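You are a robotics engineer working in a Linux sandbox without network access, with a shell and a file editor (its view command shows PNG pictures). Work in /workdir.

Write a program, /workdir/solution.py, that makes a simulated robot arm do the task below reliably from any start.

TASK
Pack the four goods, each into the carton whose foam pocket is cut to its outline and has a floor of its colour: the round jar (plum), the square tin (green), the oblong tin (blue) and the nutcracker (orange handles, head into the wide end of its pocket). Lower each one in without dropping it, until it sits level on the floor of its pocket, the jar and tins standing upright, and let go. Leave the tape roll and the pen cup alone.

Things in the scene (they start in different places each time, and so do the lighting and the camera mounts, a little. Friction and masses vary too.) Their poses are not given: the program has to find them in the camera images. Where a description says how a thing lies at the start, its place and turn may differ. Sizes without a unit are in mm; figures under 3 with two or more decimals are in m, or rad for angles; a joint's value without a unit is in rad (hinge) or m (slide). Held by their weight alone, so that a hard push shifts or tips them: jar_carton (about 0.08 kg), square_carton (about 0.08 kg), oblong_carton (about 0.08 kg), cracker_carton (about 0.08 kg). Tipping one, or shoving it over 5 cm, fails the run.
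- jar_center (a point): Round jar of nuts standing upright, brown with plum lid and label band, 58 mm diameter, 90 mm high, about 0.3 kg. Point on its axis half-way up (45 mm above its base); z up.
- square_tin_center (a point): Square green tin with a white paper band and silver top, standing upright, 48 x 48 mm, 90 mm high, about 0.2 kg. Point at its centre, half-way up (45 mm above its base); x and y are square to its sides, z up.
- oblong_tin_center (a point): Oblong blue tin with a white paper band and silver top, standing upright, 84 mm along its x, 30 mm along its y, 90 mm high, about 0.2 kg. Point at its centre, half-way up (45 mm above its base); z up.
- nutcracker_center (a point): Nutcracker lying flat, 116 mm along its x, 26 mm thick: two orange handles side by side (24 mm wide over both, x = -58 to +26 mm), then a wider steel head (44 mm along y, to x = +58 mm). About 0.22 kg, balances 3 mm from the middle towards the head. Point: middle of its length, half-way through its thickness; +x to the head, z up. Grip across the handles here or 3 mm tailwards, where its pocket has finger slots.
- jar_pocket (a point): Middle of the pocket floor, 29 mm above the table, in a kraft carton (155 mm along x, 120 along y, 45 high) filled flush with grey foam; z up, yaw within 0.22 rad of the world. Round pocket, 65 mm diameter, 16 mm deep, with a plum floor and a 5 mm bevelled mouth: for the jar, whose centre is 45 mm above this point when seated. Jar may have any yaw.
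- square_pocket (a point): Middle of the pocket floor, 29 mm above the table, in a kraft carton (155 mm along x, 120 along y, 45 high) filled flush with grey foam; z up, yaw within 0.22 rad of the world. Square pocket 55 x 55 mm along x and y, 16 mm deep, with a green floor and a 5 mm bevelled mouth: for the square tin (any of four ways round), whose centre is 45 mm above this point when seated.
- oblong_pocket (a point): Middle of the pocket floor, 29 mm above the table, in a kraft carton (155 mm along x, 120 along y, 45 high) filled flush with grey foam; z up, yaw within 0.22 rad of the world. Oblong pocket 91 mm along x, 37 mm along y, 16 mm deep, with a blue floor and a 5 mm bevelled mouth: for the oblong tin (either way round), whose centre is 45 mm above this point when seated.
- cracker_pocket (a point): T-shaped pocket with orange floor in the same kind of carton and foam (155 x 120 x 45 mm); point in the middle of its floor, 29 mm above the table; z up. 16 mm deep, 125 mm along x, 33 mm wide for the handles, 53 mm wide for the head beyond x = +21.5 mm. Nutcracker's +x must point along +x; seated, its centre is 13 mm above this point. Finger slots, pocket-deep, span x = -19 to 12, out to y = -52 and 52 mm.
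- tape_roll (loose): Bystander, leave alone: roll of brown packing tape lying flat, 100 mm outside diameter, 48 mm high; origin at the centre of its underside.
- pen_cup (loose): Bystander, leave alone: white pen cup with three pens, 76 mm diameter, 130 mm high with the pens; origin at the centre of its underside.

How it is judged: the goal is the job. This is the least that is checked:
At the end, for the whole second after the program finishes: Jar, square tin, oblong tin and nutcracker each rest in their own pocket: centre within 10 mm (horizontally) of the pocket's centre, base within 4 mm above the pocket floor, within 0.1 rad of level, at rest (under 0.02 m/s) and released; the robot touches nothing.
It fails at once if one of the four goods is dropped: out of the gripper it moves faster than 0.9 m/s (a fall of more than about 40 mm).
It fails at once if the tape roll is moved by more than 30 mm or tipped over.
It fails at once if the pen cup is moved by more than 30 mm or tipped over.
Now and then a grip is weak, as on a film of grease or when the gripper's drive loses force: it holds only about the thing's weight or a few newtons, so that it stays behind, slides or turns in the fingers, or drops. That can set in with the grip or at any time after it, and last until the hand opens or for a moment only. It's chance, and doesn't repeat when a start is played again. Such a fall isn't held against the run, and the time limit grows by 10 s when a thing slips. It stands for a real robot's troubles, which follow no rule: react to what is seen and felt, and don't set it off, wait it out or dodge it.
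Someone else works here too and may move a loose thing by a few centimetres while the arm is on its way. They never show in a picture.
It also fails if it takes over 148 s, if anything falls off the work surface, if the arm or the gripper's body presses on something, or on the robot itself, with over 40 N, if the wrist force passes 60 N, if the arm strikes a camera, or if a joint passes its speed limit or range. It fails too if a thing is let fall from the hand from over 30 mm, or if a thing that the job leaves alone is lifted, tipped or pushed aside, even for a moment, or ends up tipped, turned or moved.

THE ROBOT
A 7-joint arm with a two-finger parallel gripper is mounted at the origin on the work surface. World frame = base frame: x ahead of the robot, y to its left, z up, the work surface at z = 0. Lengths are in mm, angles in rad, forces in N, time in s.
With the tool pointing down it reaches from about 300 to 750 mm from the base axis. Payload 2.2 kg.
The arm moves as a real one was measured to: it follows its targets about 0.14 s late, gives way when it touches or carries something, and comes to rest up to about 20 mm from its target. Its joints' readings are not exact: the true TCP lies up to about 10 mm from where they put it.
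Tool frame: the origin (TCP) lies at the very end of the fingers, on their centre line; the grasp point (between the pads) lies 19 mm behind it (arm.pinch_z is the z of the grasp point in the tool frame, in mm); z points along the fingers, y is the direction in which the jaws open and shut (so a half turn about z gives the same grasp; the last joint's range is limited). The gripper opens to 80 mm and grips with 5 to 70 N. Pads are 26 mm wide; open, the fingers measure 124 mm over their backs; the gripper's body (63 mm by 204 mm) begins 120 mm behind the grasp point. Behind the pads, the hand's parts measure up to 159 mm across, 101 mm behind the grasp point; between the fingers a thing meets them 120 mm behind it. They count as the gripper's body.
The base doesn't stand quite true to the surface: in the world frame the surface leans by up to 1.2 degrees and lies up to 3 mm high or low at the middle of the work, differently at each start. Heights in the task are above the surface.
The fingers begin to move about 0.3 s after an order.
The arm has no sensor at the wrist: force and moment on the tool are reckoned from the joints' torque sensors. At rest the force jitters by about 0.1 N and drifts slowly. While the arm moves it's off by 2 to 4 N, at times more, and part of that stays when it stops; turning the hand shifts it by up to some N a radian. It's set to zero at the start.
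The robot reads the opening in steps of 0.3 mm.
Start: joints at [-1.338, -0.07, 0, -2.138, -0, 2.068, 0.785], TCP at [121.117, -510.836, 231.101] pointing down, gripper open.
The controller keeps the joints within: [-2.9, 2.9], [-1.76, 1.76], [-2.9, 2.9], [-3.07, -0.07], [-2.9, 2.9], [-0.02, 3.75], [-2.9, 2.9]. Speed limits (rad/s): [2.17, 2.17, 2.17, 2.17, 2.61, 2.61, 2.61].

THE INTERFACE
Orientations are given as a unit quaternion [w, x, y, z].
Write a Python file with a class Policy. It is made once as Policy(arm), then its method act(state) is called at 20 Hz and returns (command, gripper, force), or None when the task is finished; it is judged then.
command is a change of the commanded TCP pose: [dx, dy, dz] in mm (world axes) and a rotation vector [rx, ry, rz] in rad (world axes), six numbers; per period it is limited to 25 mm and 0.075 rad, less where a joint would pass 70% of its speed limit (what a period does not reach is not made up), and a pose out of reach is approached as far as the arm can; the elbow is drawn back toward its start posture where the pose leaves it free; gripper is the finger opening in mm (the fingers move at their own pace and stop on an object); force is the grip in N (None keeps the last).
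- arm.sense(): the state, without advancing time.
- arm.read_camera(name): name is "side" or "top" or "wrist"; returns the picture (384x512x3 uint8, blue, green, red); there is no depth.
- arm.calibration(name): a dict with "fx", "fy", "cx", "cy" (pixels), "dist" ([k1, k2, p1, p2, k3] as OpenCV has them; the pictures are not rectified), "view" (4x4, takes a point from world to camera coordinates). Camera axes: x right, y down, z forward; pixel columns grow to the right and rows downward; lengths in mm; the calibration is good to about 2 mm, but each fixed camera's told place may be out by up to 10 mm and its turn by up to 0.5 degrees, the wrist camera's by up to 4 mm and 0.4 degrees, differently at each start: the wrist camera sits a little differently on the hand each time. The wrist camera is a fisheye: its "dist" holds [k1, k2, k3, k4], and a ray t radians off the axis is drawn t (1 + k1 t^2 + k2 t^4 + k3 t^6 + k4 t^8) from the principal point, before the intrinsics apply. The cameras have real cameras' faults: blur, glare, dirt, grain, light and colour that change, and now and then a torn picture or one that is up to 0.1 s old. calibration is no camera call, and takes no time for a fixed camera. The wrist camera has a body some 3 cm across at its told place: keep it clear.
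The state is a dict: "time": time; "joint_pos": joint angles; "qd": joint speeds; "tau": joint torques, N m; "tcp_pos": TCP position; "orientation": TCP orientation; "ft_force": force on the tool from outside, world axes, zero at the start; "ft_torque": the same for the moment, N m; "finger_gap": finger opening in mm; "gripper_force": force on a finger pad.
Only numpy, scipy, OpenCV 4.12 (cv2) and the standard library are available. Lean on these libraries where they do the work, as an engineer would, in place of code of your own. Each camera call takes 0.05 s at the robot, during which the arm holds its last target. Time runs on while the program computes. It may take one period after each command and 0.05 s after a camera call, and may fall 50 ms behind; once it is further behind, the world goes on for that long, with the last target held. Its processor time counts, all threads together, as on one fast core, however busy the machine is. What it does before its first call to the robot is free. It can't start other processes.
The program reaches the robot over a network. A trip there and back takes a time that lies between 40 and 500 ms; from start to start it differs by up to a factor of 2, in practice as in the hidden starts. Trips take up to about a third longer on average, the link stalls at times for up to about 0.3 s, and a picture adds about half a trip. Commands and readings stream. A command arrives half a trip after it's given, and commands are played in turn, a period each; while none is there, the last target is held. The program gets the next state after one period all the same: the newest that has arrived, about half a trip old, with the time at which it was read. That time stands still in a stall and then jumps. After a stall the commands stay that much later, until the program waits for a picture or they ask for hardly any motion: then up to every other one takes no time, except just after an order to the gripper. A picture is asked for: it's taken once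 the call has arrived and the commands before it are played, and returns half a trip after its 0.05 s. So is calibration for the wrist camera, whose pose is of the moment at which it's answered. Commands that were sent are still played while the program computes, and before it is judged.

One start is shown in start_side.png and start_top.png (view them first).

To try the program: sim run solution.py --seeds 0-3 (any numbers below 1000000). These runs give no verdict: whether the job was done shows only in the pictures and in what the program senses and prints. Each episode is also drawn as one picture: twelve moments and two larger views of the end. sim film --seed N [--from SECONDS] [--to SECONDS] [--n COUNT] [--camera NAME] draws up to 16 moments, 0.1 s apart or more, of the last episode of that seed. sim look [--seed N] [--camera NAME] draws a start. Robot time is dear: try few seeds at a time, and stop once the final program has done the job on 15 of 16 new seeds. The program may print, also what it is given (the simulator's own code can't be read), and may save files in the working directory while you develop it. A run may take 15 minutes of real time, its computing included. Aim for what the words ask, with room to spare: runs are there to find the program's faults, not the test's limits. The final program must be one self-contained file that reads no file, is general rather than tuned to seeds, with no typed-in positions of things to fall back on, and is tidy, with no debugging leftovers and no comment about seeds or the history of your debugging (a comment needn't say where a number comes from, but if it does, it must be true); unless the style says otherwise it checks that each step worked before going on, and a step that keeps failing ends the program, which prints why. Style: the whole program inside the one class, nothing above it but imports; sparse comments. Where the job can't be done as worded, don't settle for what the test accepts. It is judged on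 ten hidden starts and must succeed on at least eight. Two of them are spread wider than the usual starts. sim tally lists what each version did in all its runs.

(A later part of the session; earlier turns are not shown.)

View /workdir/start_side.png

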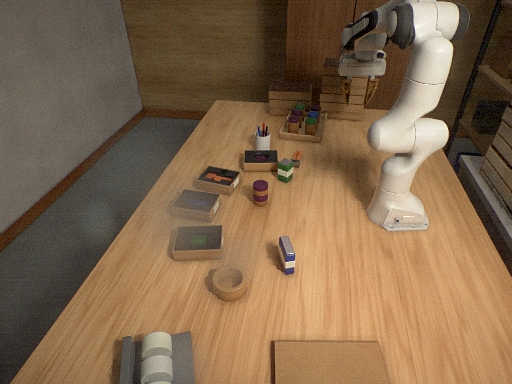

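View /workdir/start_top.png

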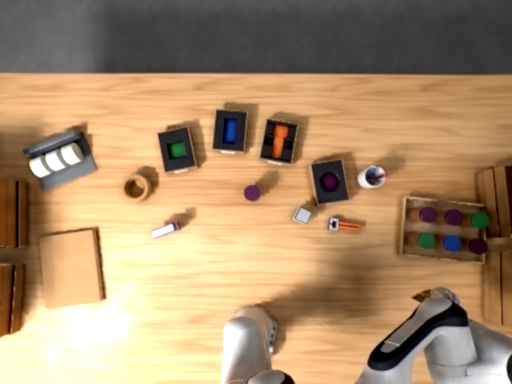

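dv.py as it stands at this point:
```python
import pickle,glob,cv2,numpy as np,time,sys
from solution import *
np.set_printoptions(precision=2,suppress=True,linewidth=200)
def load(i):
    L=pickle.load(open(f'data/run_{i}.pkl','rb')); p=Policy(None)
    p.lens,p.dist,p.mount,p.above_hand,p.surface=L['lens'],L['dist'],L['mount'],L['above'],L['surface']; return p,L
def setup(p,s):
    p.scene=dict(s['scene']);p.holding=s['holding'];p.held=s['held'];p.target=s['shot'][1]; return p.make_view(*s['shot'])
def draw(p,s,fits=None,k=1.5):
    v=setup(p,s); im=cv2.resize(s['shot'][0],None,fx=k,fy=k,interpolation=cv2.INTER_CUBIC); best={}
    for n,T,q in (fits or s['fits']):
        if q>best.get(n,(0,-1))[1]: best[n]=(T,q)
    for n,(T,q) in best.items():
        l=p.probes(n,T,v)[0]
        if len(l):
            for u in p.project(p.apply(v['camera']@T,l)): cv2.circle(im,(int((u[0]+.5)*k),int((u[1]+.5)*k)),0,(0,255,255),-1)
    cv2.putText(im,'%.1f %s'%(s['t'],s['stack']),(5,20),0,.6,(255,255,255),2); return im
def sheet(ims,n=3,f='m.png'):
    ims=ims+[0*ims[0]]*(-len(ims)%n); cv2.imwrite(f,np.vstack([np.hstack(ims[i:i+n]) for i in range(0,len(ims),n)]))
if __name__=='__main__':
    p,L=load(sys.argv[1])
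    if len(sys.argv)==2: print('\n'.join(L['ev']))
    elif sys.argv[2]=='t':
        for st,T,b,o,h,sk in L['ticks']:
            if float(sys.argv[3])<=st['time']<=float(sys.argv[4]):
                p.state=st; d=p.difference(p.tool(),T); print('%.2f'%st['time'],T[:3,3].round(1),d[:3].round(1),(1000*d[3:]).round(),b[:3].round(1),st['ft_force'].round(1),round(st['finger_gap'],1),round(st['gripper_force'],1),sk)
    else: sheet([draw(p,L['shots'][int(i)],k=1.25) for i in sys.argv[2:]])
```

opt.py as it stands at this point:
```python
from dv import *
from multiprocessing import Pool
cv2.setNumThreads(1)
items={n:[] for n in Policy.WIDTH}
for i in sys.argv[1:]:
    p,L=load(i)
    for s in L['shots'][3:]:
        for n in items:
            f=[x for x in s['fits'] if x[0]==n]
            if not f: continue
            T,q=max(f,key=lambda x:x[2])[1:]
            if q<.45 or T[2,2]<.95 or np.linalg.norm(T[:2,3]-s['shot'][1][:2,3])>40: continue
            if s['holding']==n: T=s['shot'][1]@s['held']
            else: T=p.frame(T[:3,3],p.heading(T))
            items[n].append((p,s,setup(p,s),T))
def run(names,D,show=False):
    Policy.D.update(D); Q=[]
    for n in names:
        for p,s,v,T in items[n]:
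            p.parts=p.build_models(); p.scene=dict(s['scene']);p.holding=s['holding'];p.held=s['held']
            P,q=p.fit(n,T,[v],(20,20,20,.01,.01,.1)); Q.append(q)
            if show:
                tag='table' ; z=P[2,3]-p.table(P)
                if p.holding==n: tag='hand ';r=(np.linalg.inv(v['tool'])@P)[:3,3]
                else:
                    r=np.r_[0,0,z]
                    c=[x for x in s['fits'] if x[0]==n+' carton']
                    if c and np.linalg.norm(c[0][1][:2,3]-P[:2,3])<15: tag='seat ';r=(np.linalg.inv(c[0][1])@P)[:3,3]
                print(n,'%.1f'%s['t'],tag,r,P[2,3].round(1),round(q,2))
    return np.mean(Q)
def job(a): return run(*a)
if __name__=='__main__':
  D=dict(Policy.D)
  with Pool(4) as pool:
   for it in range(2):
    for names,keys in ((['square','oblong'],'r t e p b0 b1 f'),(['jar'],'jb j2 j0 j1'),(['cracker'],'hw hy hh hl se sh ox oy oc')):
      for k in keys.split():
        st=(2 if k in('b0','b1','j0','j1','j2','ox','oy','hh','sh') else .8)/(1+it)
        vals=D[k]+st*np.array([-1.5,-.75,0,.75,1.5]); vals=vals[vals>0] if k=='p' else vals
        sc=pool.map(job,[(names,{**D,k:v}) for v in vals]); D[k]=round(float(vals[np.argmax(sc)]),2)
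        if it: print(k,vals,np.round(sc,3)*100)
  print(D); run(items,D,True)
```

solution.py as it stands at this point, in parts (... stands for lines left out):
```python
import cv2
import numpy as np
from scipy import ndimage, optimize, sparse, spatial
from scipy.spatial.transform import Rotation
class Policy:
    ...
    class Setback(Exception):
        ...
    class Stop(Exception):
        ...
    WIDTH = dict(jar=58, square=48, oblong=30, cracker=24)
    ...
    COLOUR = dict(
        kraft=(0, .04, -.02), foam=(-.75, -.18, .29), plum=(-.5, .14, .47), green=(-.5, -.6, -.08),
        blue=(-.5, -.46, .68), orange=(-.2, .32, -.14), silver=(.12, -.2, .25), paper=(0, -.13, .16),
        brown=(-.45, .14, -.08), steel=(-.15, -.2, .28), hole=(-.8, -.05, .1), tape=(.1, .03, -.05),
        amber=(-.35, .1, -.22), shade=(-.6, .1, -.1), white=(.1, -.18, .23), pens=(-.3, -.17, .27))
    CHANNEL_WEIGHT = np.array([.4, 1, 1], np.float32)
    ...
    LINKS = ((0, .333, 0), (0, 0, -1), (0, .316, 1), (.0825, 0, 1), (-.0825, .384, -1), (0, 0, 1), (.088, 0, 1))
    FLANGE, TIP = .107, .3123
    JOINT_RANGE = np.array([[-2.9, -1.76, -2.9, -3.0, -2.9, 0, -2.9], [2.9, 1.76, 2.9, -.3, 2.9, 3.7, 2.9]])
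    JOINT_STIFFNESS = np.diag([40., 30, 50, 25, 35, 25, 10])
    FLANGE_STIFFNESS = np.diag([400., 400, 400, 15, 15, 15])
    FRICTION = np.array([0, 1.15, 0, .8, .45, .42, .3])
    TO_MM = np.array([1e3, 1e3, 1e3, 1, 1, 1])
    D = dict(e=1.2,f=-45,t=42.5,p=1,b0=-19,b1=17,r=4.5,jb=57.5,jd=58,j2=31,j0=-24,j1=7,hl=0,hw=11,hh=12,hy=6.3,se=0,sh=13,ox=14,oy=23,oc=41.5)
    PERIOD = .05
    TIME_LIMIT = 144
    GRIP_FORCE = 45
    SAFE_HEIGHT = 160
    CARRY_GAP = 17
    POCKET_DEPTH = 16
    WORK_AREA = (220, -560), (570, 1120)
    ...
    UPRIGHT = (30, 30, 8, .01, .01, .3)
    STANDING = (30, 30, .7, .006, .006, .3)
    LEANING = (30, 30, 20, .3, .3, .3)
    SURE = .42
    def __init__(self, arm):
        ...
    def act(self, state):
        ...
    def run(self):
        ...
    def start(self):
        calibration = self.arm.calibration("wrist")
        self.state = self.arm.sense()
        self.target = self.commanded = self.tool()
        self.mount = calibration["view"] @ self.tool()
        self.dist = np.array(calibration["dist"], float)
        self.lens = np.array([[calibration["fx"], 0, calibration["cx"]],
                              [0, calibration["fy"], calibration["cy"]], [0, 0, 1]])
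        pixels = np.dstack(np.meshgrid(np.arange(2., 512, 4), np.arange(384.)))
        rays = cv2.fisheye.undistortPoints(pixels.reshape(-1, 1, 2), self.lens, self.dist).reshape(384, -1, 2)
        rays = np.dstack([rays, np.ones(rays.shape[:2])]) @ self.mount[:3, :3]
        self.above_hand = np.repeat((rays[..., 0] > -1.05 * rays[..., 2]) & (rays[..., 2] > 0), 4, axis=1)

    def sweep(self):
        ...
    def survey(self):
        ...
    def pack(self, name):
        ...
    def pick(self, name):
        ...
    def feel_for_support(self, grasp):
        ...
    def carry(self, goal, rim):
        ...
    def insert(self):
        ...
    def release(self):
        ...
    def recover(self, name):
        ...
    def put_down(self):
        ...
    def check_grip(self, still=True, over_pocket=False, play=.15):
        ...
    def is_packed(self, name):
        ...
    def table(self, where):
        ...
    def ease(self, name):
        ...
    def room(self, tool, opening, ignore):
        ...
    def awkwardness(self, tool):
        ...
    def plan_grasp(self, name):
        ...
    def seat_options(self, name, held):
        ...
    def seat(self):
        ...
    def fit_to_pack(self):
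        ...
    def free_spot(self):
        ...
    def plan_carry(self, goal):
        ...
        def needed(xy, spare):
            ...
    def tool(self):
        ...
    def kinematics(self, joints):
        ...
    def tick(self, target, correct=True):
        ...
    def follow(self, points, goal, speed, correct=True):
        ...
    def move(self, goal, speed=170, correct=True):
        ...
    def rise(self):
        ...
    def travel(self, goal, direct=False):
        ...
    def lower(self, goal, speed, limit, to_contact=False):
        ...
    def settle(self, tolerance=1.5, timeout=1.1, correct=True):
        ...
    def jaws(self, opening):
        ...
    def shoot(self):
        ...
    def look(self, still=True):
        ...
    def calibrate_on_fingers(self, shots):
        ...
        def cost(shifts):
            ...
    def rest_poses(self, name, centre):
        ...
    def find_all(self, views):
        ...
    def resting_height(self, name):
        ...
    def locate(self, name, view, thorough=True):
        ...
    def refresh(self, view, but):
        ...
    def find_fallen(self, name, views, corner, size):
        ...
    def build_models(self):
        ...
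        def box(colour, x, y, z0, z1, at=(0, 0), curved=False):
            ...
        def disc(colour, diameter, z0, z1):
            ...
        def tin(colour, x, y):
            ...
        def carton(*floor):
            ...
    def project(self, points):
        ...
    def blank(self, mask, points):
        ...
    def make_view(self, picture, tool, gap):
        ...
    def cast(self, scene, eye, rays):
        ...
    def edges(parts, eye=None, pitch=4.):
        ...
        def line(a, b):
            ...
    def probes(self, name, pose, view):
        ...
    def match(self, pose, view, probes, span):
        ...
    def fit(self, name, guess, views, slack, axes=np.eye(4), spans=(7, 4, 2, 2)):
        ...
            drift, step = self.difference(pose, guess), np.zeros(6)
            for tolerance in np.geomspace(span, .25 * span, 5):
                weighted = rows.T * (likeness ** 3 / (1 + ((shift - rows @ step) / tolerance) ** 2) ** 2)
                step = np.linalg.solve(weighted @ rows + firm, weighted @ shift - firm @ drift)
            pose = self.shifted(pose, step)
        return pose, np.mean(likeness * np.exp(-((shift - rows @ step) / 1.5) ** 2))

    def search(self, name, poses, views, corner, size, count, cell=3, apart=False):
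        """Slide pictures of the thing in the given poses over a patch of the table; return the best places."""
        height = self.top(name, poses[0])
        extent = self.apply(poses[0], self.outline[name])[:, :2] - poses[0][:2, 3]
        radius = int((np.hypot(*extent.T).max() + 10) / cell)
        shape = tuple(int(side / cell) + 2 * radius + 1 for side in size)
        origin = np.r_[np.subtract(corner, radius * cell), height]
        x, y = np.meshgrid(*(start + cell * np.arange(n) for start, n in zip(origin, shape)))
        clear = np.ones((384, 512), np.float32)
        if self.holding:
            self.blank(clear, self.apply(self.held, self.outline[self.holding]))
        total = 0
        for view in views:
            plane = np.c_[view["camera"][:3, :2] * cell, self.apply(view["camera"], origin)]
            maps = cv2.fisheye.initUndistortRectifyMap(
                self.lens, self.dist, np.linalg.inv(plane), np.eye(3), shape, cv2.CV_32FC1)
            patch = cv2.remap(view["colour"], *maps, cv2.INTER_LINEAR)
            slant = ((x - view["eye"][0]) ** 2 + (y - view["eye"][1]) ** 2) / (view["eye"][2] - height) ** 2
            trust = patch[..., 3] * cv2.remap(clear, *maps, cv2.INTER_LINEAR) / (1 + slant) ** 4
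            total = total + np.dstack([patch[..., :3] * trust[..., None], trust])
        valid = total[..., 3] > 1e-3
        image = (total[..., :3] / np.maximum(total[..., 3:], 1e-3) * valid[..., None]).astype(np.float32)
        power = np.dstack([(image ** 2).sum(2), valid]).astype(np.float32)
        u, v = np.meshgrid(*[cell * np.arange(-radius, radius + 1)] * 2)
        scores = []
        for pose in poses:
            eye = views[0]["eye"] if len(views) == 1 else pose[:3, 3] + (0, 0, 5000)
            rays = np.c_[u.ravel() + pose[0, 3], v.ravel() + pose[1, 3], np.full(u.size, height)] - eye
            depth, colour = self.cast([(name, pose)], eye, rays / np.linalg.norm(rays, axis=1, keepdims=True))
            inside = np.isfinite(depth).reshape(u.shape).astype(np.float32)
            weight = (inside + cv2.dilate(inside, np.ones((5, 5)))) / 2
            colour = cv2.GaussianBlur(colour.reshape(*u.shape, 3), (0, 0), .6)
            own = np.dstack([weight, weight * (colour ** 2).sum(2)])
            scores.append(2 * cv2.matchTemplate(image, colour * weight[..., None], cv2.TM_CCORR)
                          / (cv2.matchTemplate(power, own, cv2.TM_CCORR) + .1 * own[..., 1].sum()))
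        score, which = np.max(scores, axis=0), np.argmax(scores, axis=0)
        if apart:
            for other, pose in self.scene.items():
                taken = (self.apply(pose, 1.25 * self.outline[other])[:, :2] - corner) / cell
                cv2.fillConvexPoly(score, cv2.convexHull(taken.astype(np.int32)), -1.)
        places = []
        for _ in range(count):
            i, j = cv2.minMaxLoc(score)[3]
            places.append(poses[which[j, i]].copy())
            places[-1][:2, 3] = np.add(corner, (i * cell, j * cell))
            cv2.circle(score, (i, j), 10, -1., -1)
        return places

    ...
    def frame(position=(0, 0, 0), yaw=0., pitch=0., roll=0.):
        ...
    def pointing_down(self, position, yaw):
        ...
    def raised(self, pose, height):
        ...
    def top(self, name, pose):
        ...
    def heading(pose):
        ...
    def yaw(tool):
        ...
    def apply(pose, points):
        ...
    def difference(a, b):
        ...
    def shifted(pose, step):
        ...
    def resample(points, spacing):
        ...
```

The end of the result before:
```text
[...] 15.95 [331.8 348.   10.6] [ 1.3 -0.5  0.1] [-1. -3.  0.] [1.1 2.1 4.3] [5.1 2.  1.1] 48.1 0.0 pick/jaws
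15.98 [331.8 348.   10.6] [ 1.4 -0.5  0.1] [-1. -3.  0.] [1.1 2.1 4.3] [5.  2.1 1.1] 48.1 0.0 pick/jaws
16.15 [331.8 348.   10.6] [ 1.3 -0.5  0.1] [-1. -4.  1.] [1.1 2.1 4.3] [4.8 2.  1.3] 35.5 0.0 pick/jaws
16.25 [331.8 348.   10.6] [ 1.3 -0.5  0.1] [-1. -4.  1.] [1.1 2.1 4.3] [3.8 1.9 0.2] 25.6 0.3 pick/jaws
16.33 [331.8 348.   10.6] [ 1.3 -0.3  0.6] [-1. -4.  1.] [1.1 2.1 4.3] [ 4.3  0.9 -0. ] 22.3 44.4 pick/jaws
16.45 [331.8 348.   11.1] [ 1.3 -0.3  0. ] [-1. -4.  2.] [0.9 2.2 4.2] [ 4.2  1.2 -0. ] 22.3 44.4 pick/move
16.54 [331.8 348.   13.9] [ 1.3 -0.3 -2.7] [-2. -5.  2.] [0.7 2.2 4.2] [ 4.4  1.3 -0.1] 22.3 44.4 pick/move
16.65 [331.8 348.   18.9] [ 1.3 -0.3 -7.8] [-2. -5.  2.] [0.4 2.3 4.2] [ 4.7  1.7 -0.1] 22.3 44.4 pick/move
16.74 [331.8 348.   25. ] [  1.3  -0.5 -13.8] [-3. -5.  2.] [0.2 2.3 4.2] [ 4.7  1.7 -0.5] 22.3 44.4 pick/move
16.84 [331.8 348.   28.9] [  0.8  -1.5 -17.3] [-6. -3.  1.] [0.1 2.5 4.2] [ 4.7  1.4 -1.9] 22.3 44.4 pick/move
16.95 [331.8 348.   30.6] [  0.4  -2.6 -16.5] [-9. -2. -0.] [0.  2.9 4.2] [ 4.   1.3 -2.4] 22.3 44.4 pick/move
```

```bash
cd /workdir; python3 - <<'E'
s=open('solution.py').read()
s=s.replace('''    def search(self''','''    def evidence(self, name, pose, views):
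        """How much better the pictures are explained with the thing at this pose than without it."""
        gain = 0
        for view in views:
            pixels = self.project(self.apply(view["camera"] @ pose, self.outline[name]))
            (left, top), (right, bottom) = np.clip([pixels.min(0), pixels.max(0) + 2], 0, (511, 383)).astype(int) // 2 * 2
            seen = view["with_fingers"][top:bottom:2, left:right:2].reshape(-1, 4)
            rays = self.rays[top // 2:bottom // 2, left // 2:right // 2].reshape(-1, 3) @ view["camera"][:3, :3]
            rest = [(other, at) for other, at in self.scene.items() if other != name] + view["fingers"]
            (behind, without), (depth, own) = (self.cast(scene, view["eye"], rays) for scene in (rest, [(name, pose)]))
            errors = [np.linalg.norm(seen[:, :3] - colour, axis=1) for colour in (without, 0.8 * own)]
            gain += np.sum(np.clip(errors[0] - errors[1], -.2, .2) * seen[:, 3] * (depth < behind))
        return gain

    def search(self''')
i=s.index("        pixels = np.dstack(np.meshgrid(np.arange(2., 512"); j=s.index("    def sweep")
s=s[:i]+'''        self.trace_pixels()

    def trace_pixels(self):
        """The ray of every second pixel, and where the picture is not taken up by the hand's body."""
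        pixels = np.dstack(np.meshgrid(np.arange(0., 512, 2), np.arange(0., 384, 2)))
        rays = cv2.fisheye.undistortPoints(pixels.reshape(-1, 1, 2), self.lens, self.dist).reshape(pixels.shape)
        rays = np.dstack([rays, np.ones(rays.shape[:2])])
        self.rays = rays / np.linalg.norm(rays, axis=2, keepdims=True)
        ahead, _, down = (rays @ self.mount[:3, :3]).transpose(2, 0, 1)
        self.above_hand = np.kron((ahead > -1.05 * down) & (down > 0), np.ones((2, 2), bool))

'''+s[j:]
open('solution.py','w').write(s)
s=open('dv.py').read()
s=s.replace("L['surface']; return","L['surface']; p.trace_pixels(); return")
open('dv.py','w').write(s)
E
cat > opt.py <<'E'
from dv import *
from multiprocessing import Pool
cv2.setNumThreads(1)
items={n:[] for n in Policy.WIDTH}
BAD={'216184105':lambda n,t:n=='oblong' and t>33 and not 90<t<94,'216184092':lambda n,t:n=='jar' and t>111}
for i in sys.argv[1:]:
    p,L=load(i); first={}
    for s in L['shots'][3:]:
        for n in items:
            if i in BAD and BAD[i](n,s['t']): continue
            f=[x for x in s['fits'] if x[0]==n]
            if not f: continue
            T,q=max(f,key=lambda x:x[2])[1:]
            if q<.4 or np.linalg.norm(T[:2,3]-s['shot'][1][:2,3])>40: continue
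            v=setup(p,s)
            if s['holding']==n:
                if s['stack'].startswith('pick'): first[n]=s['held']
                s['held']=first[n]; T=s['shot'][1]@first[n]
            else: p.scene[n]=T; T=p.frame(T[:3,3],p.heading(T)); T[2,3]=p.resting_height(n)
            items[n].append((p,s,v,T))
def prep(p,s): p.parts=p.build_models(); p.scene=dict(s['scene']);p.holding=s['holding'];p.held=s['held']
def run(names,D,show=False):
    Policy.D.update(D); Q=[]
    for n in names:
        for p,s,v,T in items[n]:
            prep(p,s)
            P,q=p.fit(n,T,[v],(20,20,.2,.006,.006,.1)); Q.append(q)
            if show:
                F,qf=p.fit(n,P,[v],(20,20,20,.006,.006,.1))
                G,qg=p.fit(n,P,[v],(15,.4,15,.005,.2,.01) if p.holding==n else p.LEANING,v['tool'])
                e=[p.evidence(n,x,[v]) for x in (P,F,G)]
                W=[p.fit(n,p.shifted(P,np.r_[0,0,dz,v['tool'][:3,1]*a]),[v],(.15,.15,.4,.004,.004,.003))[0] for dz,a in ((8,0),(0,.15),(0,-.15))]
                print('%-8s%6.1f %s q %.2f %.2f %.2f dz %5.1f tilt %.2f ev %4d'%(n,s['t'],'hand ' if p.holding==n else 'table',q,qf,qg,F[2,3]-P[2,3],np.linalg.norm(p.difference(G,P)[3:5]),e[0]),np.array(e[1:])/e[0],np.array([p.evidence(n,w,[v]) for w in W])/e[0])
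    return np.mean(Q)
def job(a): return run(*a)
if __name__=='__main__':
  D=dict(Policy.D)
  with Pool(4) as pool:
   for it in range(2):
    for names,keys in ((['square','oblong'],'r t e p b0 b1 f'),(['jar'],'jd jb j2 j0 j1'),(['cracker'],'hw hy hh hl se sh ox oy oc')):
      for k in keys.split():
        st=(2 if k in('b0','b1','j0','j1','j2','ox','oy','hh','sh','f') else .8)/(1+it)
        vals=D[k]+st*np.array([-1.5,-.75,0,.75,1.5]); vals=vals[vals>0] if k=='p' else vals
        sc=pool.map(job,[(names,{**D,k:v}) for v in vals]); D[k]=round(float(vals[np.argmax(sc)]),2)
        if it: print(k,vals,np.round(sc,3)*100)
  print(D); run(items,D,True)
E
OMP_NUM_THREADS=1 python3 opt.py 216184105 216184092 216184098 216184217
```

```text
r [4.5 4.8 5.1 5.4 5.7] [68.6 68.8 69.  68.7 67.9]
t [40.7 41.  41.3 41.6 41.9] [68.5 68.4 69.  69.1 69.1]
e [1.2 1.5 1.8 2.1 2.4] [68.5 68.8 69.1 68.8 68. ]
p [1.6 1.9 2.2 2.5 2.8] [68.6 69.  69.1 69.  68.9]
b0 [-20.5  -19.75 -19.   -18.25 -17.5 ] [69.  68.9 69.1 68.9 69. ]
b1 [18.5  19.25 20.   20.75 21.5 ] [69.1 69.1 69.1 69.1 69.1]
f [-49.5  -48.75 -48.   -47.25 -46.5 ] [68.8 68.9 69.1 69.  69.1]
jd [56.8 57.1 57.4 57.7 58. ] [53.6 56.  57.2 57.1 57.4]
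jb [57.5 57.8 58.1 58.4 58.7] [53.9 55.3 57.4 56.8 56.7]
j2 [32.5  33.25 34.   34.75 35.5 ] [57.1 57.1 57.4 57.4 57.4]
j0 [-25.5  -24.75 -24.   -23.25 -22.5 ] [57.8 57.6 57.4 57.  56.8]
j1 [4.   4.75 5.5  6.25 7.  ] [57.6 57.7 57.8 57.9 57.7]
hw [11.6 11.9 12.2 12.5 12.8] [63.  63.  62.7 62.8 62.8]
hy [5.1 5.4 5.7 6.  6.3] [62.7 63.  63.  63.  62.9]
hh [10.5  11.25 12.   12.75 13.5 ] [63.4 63.3 63.  62.5 61.7]
hl [0.6 0.9 1.2 1.5 1.8] [63.3 63.5 63.4 63.4 63.5]
se [0.6 0.9 1.2 1.5 1.8] [63.8 63.8 63.5 62.4 61.5]
sh [10.   10.75 11.5  12.25 13.  ] [64.5 64.6 63.8 63.4 62.8]
ox [12.5  13.25 14.   14.75 15.5 ] [63.7 64.2 64.6 64.4 63.8]
oy [23.   23.75 24.5  25.25 26.  ] [64.2 64.5 64.6 64.4 63.6]
oc [40.3 40.6 40.9 41.2 41.5] [64.3 64.6 64.6 64.3 64. ]
{'e': 1.8, 'f': -48.0, 't': 41.9, 'p': 2.2, 'b0': -19.0, 'b1': 19.25, 'r': 5.1, 'jb': 58.1, 'jd': 58.0, 'j2': 35.5, 'j0': -25.5, 'j1': 6.25, 'hl': 0.9, 'hw': 11.9, 'hh': 10.5, 'hy': 5.7, 'se': 0.6, 'sh': 10.75, 'ox': 14.0, 'oy': 24.5, 'oc': 40.9}
jar       70.1 table q 0.73 0.74 0.74 dz   1.7 tilt 0.01 ev   97 [1.01 1.03] [0.91 0.68 0.84]
jar       72.4 table q 0.68 0.70 0.73 dz   1.8 tilt 0.02 ev  142 [1.02 1.03] [0.89 0.69 0.86]
jar       76.2 hand  q 0.49 0.55 0.57 dz   2.9 tilt 0.02 ev  304 [1.04 1.04] [0.88 0.76 0.93]
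jar       80.9 hand  q 0.47 0.45 0.50 dz   3.6 tilt 0.03 ev  276 [1.06 1.08] [0.87 0.77 1.04]
jar       83.3 hand  q 0.49 0.56 0.54 dz   3.1 tilt 0.01 ev  259 [1.06 1.04] [0.86 0.75 0.92]
jar       88.1 table q 0.72 0.72 0.73 dz   0.1 tilt 0.04 ev   33 [1.   1.02] [0.67 0.22 0.67]
jar       68.9 table q 0.65 0.68 0.88 dz  -3.8 tilt 0.10 ev  103 [1.   1.01] [0.92 0.69 0.79]
jar       72.1 table q 0.58 0.59 0.61 dz  -1.7 tilt 0.02 ev  144 [1.   1.01] [0.85 0.71 0.87]
jar       73.4 table q 0.57 0.58 0.60 dz  -1.7 tilt 0.02 ev  145 [1. 1.] [0.82 0.7  0.87]
jar       74.8 table q 0.56 0.57 0.60 dz  -1.1 tilt 0.03 ev  157 [1.   1.02] [0.82 0.71 0.87]
jar       76.1 table q 0.55 0.56 0.60 dz  -0.6 tilt 0.03 ev  160 [1.   1.03] [0.8  0.71 0.91]
jar       80.1 table q 0.64 0.65 0.77 dz  -2.6 tilt 0.06 ev   65 [1.   1.04] [0.93 0.67 0.81]
jar       81.8 table q 0.61 0.63 0.62 dz  -2.5 tilt 0.02 ev   96 [1. 1.] [0.89 0.64 0.86]
jar       84.1 table q 0.57 0.58 0.60 dz  -1.2 tilt 0.03 ev  148 [1.   1.01] [0.83 0.7  0.88]
jar       85.5 table q 0.55 0.56 0.60 dz  -1.1 tilt 0.03 ev  157 [1.   1.01] [0.81 0.7  0.89]
jar       86.7 table q 0.53 0.56 0.60 dz  -0.6 tilt 0.03 ev  160 [1.02 1.03] [0.77 0.69 0.95]
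jar       87.8 table q 0.14 0.15 0.17 dz   6.9 tilt 0.26 ev   36 [0.74 0.1 ] [0.4  0.48 1.53]
jar       91.5 table q 0.70 0.71 0.82 dz  -3.1 tilt 0.06 ev   66 [1.02 1.03] [0.95 0.68 0.79]
jar       93.7 table q 0.63 0.65 0.66 dz  -3.0 tilt 0.01 ev   95 [1. 1.] [0.89 0.67 0.86]
jar       96.0 table q 0.56 0.58 0.60 dz  -1.7 tilt 0.03 ev  148 [1.01 1.01] [0.83 0.7  0.88]
jar       97.5 table q 0.55 0.56 0.59 dz  -0.7 tilt 0.03 ev  157 [1.   1.02] [0.82 0.72 0.89]
jar       98.8 table q 0.42 0.56 0.60 dz  -0.5 tilt 0.03 ev  152 [1.07 1.1 ] [0.72 0.68 1.04]
jar       99.9 table q 0.13 0.15 0.20 dz  29.0 tilt 0.30 ev   34 [-0.05 -0.02] [0.38 0.53 1.6 ]
jar      103.6 table q 0.70 0.72 0.83 dz  -4.2 tilt 0.08 ev   66 [1.01 1.04] [0.93 0.65 0.8 ]
jar      105.9 table q 0.63 0.64 0.64 dz  -2.0 tilt 0.03 ev   93 [1.01 1.02] [0.87 0.66 0.87]
jar      107.9 table q 0.62 0.64 0.65 dz  -1.8 tilt 0.02 ev  141 [1. 1.] [0.86 0.69 0.85]
jar       10.5 table q 0.65 0.70 0.70 dz  -4.9 tilt 0.02 ev   97 [0.99 0.98] [0.9  0.71 0.79]
jar       13.1 table q 0.62 0.67 0.66 dz  -3.5 tilt 0.02 ev  143 [0.98 0.98] [0.89 0.71 0.8 ]
jar       17.3 hand  q 0.55 0.55 0.57 dz  -0.6 tilt 0.02 ev  320 [1.   0.99] [0.83 0.73 0.86]
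jar       20.9 hand  q 0.58 0.60 0.62 dz   0.2 tilt 0.02 ev  336 [1. 1.] [0.86 0.73 0.82]
jar       23.2 hand  q 0.63 0.65 0.66 dz   0.2 tilt 0.01 ev  272 [1.01 1.01] [0.81 0.72 0.87]
jar       27.6 table q 0.72 0.76 0.79 dz  -2.4 tilt 0.03 ev   42 [0.98 1.02] [0.71 0.37 0.6 ]
jar       34.2 table q 0.68 0.70 0.71 dz  -2.9 tilt 0.02 ev  100 [0.98 0.98] [0.91 0.67 0.82]
jar       36.6 table q 0.70 0.72 0.73 dz  -1.5 tilt 0.02 ev  143 [0.99 0.98] [0.89 0.69 0.8 ]
jar       40.9 hand  q 0.56 0.57 0.57 dz   0.6 tilt 0.01 ev  311 [1.01 1.01] [0.84 0.72 0.85]
jar       42.7 hand  q 0.55 0.56 0.57 dz   1.1 tilt 0.01 ev  281 [1.01 1.01] [0.86 0.7  0.87]
jar       45.1 hand  q 0.56 0.57 0.57 dz   0.5 tilt 0.01 ev  176 [1.02 1.02] [0.71 0.57 0.82]
jar       49.8 table q 0.72 0.72 0.75 dz  -0.7 tilt 0.03 ev   40 [0.99 1.03] [0.75 0.43 0.62]
square    10.1 table q 0.77 0.78 0.78 dz  -3.3 tilt 0.02 ev   89 [0.99 0.99] [0.88 0.62 0.7 ]
square    11.7 table q 0.74 0.72 0.72 dz   1.5 tilt 0.01 ev  118 [1.01 1.01] [0.92 0.63 0.73]
square    15.4 hand  q 0.62 0.63 0.64 dz  -1.4 tilt 0.01 ev  230 [1. 1.] [0.68 0.59 0.78]
square    20.0 hand  q 0.62 0.62 0.63 dz  -0.8 tilt 0.01 ev  268 [1. 1.] [0.76 0.68 0.82]
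square    22.5 hand  q 0.62 0.57 0.61 dz   0.8 tilt 0.01 ev  160 [0.99 1.  ] [0.63 0.49 0.85]
square    27.0 table q 0.72 0.75 0.76 dz  -4.2 tilt 0.00 ev   72 [1.03 1.02] [0.81 0.65 0.73]
square    52.6 table q 0.75 0.75 0.76 dz   0.8 tilt 0.02 ev   82 [1.   1.02] [0.99 0.73 0.79]
square    54.2 table q 0.69 0.70 0.70 dz   1.7 tilt 0.01 ev  125 [0.99 0.99] [0.92 0.72 0.79]
square    58.0 hand  q 0.59 0.58 0.61 dz   0.7 tilt 0.02 ev  255 [1. 1.] [0.81 0.72 0.78]
square    59.9 hand  q 0.56 0.57 0.57 dz   0.2 tilt 0.03 ev  227 [1. 1.] [0.8  0.69 0.78]
square    62.4 hand  q 0.64 0.65 0.65 dz   0.4 tilt 0.01 ev  111 [1. 1.] [0.53 0.42 0.42]
square    67.0 table q 0.67 0.67 0.67 dz   0.2 tilt 0.03 ev   96 [1.   0.99] [0.98 0.79 0.75]
square    51.2 table q 0.79 0.79 0.81 dz   1.4 tilt 0.03 ev   87 [1.01 1.02] [0.95 0.63 0.78]
square    52.8 table q 0.78 0.78 0.81 dz  -0.2 tilt 0.02 ev  131 [1.   1.07] [0.91 0.68 0.8 ]
square    56.5 hand  q 0.74 0.75 0.75 dz   0.5 tilt 0.00 ev  292 [1.01 1.01] [0.76 0.66 0.8 ]
square    59.1 hand  q 0.75 0.76 0.76 dz   0.2 tilt 0.00 ev  286 [1. 1.] [0.75 0.64 0.83]
square    62.0 hand  q 0.72 0.71 0.72 dz   0.0 tilt 0.01 ev  264 [1. 1.] [0.8  0.71 0.82]
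square    62.9 hand  q 0.73 0.73 0.73 dz   0.1 tilt 0.01 ev  261 [1. 1.] [0.79 0.7  0.83]
square    67.5 table q 0.77 0.78 0.80 dz  -0.4 tilt 0.02 ev  105 [1.01 0.97] [0.94 0.79 0.79]
square    70.3 table q 0.76 0.77 0.77 dz   3.1 tilt 0.02 ev   88 [1.05 1.01] [0.91 0.62 0.66]
square    72.7 table q 0.73 0.75 0.75 dz   2.5 tilt 0.01 ev  126 [1.03 1.03] [0.88 0.57 0.75]
square    76.5 hand  q 0.61 0.64 0.65 dz   2.0 tilt 0.01 ev  258 [1.01 1.01] [0.79 0.6  0.79]
square    79.4 hand  q 0.50 0.54 0.53 dz   2.6 tilt 0.02 ev  187 [1.01 1.  ] [0.8  0.55 0.77]
square    81.8 hand  q 0.58 0.64 0.66 dz   2.0 tilt 0.02 ev   93 [0.98 1.04] [0.52 0.03 0.5 ]
square    86.4 table q 0.77 0.76 0.76 dz  -0.1 tilt 0.01 ev   89 [1.   1.02] [0.94 0.74 0.81]
oblong    29.6 table q 0.78 0.78 0.81 dz  -0.3 tilt 0.04 ev  105 [1.   0.96] [0.94 0.86 0.9 ]
oblong    31.2 table q 0.70 0.73 0.74 dz   0.3 tilt 0.01 ev  151 [1.   1.01] [0.89 0.83 0.94]
oblong    32.1 table q 0.53 0.50 0.70 dz  -4.8 tilt 0.21 ev  114 [0.88 1.19] [0.9  0.87 1.12]
oblong    90.7 table q 0.81 0.82 0.83 dz   1.4 tilt 0.10 ev   99 [0.99 0.95] [0.96 0.86 0.94]
oblong    93.0 table q 0.75 0.74 0.82 dz  -1.7 tilt 0.05 ev  149 [0.98 0.97] [0.92 0.85 0.92]
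oblong    30.2 table q 0.77 0.78 0.79 dz  -2.9 tilt 0.07 ev   94 [0.97 0.96] [0.96 0.85 0.94]
oblong    32.8 table q 0.75 0.78 0.79 dz  -2.0 tilt 0.03 ev  122 [1.   0.98] [0.94 0.85 0.94]
oblong    36.6 hand  q 0.58 0.59 0.59 dz  -0.9 tilt 0.01 ev  208 [1.   0.99] [0.94 0.82 0.95]
oblong    41.4 hand  q 0.52 0.53 0.54 dz  -1.2 tilt 0.01 ev  204 [1.01 1.  ] [0.89 0.76 0.93]
oblong    46.1 hand  q 0.64 0.65 0.65 dz  -0.3 tilt 0.00 ev  189 [1. 1.] [0.89 0.77 0.82]
oblong    50.8 table q 0.73 0.74 0.76 dz  -2.2 tilt 0.02 ev  116 [0.99 0.99] [0.99 0.89 0.91]
oblong    69.6 table q 0.82 0.83 0.85 dz   0.5 tilt 0.09 ev  100 [1.   0.96] [0.93 0.84 0.94]
oblong    71.7 table q 0.79 0.80 0.83 dz   1.8 tilt 0.02 ev  146 [1. 1.] [0.96 0.85 0.92]
oblong    75.6 hand  q 0.65 0.67 0.66 dz   1.6 tilt 0.01 ev  258 [1.01 1.  ] [0.9  0.8  0.92]
oblong    78.7 hand  q 0.57 0.60 0.59 dz   2.7 tilt 0.01 ev  229 [1.01 1.01] [0.95 0.82 0.94]
oblong    81.8 hand  q 0.62 0.67 0.67 dz   3.2 tilt 0.01 ev  194 [1.04 1.03] [0.93 0.76 0.8 ]
oblong    86.7 table q 0.76 0.78 0.82 dz  -4.3 tilt 0.03 ev  103 [1.04 1.07] [0.99 0.89 0.95]
oblong    53.4 table q 0.81 0.81 0.81 dz   1.1 tilt 0.01 ev   97 [1.02 1.03] [0.96 0.85 0.92]
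oblong    55.0 table q 0.81 0.81 0.83 dz   1.1 tilt 0.02 ev  145 [1.02 1.01] [0.94 0.84 0.92]
oblong    59.1 hand  q 0.55 0.59 0.57 dz   2.7 tilt 0.00 ev  218 [1.01 1.  ] [0.93 0.77 0.9 ]
oblong    61.0 hand  q 0.57 0.62 0.62 dz   2.7 tilt 0.01 ev  206 [1.01 1.01] [0.97 0.78 0.93]
oblong    63.8 hand  q 0.62 0.67 0.66 dz   3.4 tilt 0.00 ev  186 [1.01 1.01] [0.93 0.8  0.82]
oblong    68.4 table q 0.82 0.82 0.83 dz  -1.5 tilt 0.02 ev  108 [1.01 1.01] [0.97 0.87 0.94]
cracker   47.7 table q 0.70 0.72 0.73 dz   4.8 tilt 0.04 ev   85 [1. 1.] [0.96 0.95 1.  ]
cracker   49.9 table q 0.66 0.66 0.71 dz   3.2 tilt 0.04 ev  182 [1. 1.] [0.94 0.92 0.93]
cracker   54.6 hand  q 0.67 0.67 0.67 dz  -0.7 tilt 0.01 ev  192 [1. 1.] [0.9  0.88 0.87]
cracker   59.7 hand  q 0.69 0.69 0.69 dz   1.1 tilt 0.01 ev  191 [1. 1.] [0.85 0.85 0.91]
cracker   63.0 hand  q 0.72 0.72 0.73 dz   1.2 tilt 0.00 ev  119 [1.01 1.  ] [0.8  0.87 0.9 ]
cracker   67.5 table q 0.61 0.63 0.63 dz   6.6 tilt 0.02 ev   42 [1.08 1.06] [0.94 0.88 0.71]
cracker   10.8 table q 0.66 0.65 0.67 dz  -0.1 tilt 0.02 ev   72 [1.   1.02] [0.98 0.96 0.98]
cracker   12.8 table q 0.63 0.62 0.69 dz   1.1 tilt 0.06 ev  151 [1.01 0.99] [0.95 0.95 0.94]
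cracker   17.6 hand  q 0.62 0.62 0.59 dz  -1.1 tilt 0.02 ev  163 [1. 1.] [0.9  0.83 0.87]
cracker   19.6 hand  q 0.66 0.66 0.66 dz  -1.6 tilt 0.01 ev  136 [1.01 1.  ] [0.86 0.79 0.84]
cracker   23.0 hand  q 0.64 0.64 0.65 dz  -1.3 tilt 0.01 ev  121 [0.98 0.99] [0.83 0.83 0.89]
cracker   28.0 table q 0.69 0.70 0.70 dz   5.2 tilt 0.08 ev   52 [1. 1.] [0.96 0.92 0.7 ]
cracker   29.5 table q 0.59 0.60 0.65 dz   1.8 tilt 0.12 ev   77 [1.   1.04] [0.96 1.   1.01]
cracker   31.6 table q 0.63 0.64 0.65 dz   3.2 tilt 0.03 ev  175 [1.02 1.  ] [0.9  0.95 0.98]
cracker   36.3 hand  q 0.56 0.58 0.59 dz  -2.3 tilt 0.03 ev  173 [1. 1.] [0.89 0.96 0.95]
cracker   40.5 hand  q 0.73 0.73 0.73 dz  -0.1 tilt 0.02 ev  154 [1. 1.] [0.86 0.93 0.97]
cracker   43.9 hand  q 0.67 0.59 0.71 dz   5.0 tilt 0.02 ev   20 [1.04 1.  ] [0.08 0.58 0.63]
cracker   48.8 table q 0.77 0.76 0.76 dz  -0.0 tilt 0.09 ev   19 [1.   1.15] [0.77 0.85 1.02]
cracker   10.6 table q 0.64 0.70 0.78 dz   9.9 tilt 0.15 ev   84 [0.98 1.01] [0.94 0.94 0.99]
cracker   12.6 table q 0.59 0.69 0.69 dz   9.8 tilt 0.02 ev  151 [1.07 1.07] [0.91 0.93 1.  ]
cracker   17.4 hand  q 0.57 0.71 0.62 dz  -6.0 tilt 0.02 ev  153 [1.04 1.03] [0.89 0.92 0.94]
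cracker   21.7 hand  q 0.54 0.66 0.54 dz  -5.4 tilt 0.01 ev  118 [1.04 1.  ] [0.82 0.89 0.95]
cracker   25.2 hand  q 0.56 0.65 0.59 dz  -9.0 tilt 0.04 ev   28 [0.98 1.06] [0.3  0.64 0.78]
cracker   27.0 hand  q 0.58 0.66 0.61 dz  -9.4 tilt 0.04 ev   28 [1.02 1.07] [0.26 0.63 0.76]
cracker   31.9 table q 0.78 0.77 0.78 dz   1.4 tilt 0.08 ev   23 [1.03 1.1 ] [0.74 0.82 1.01]
```

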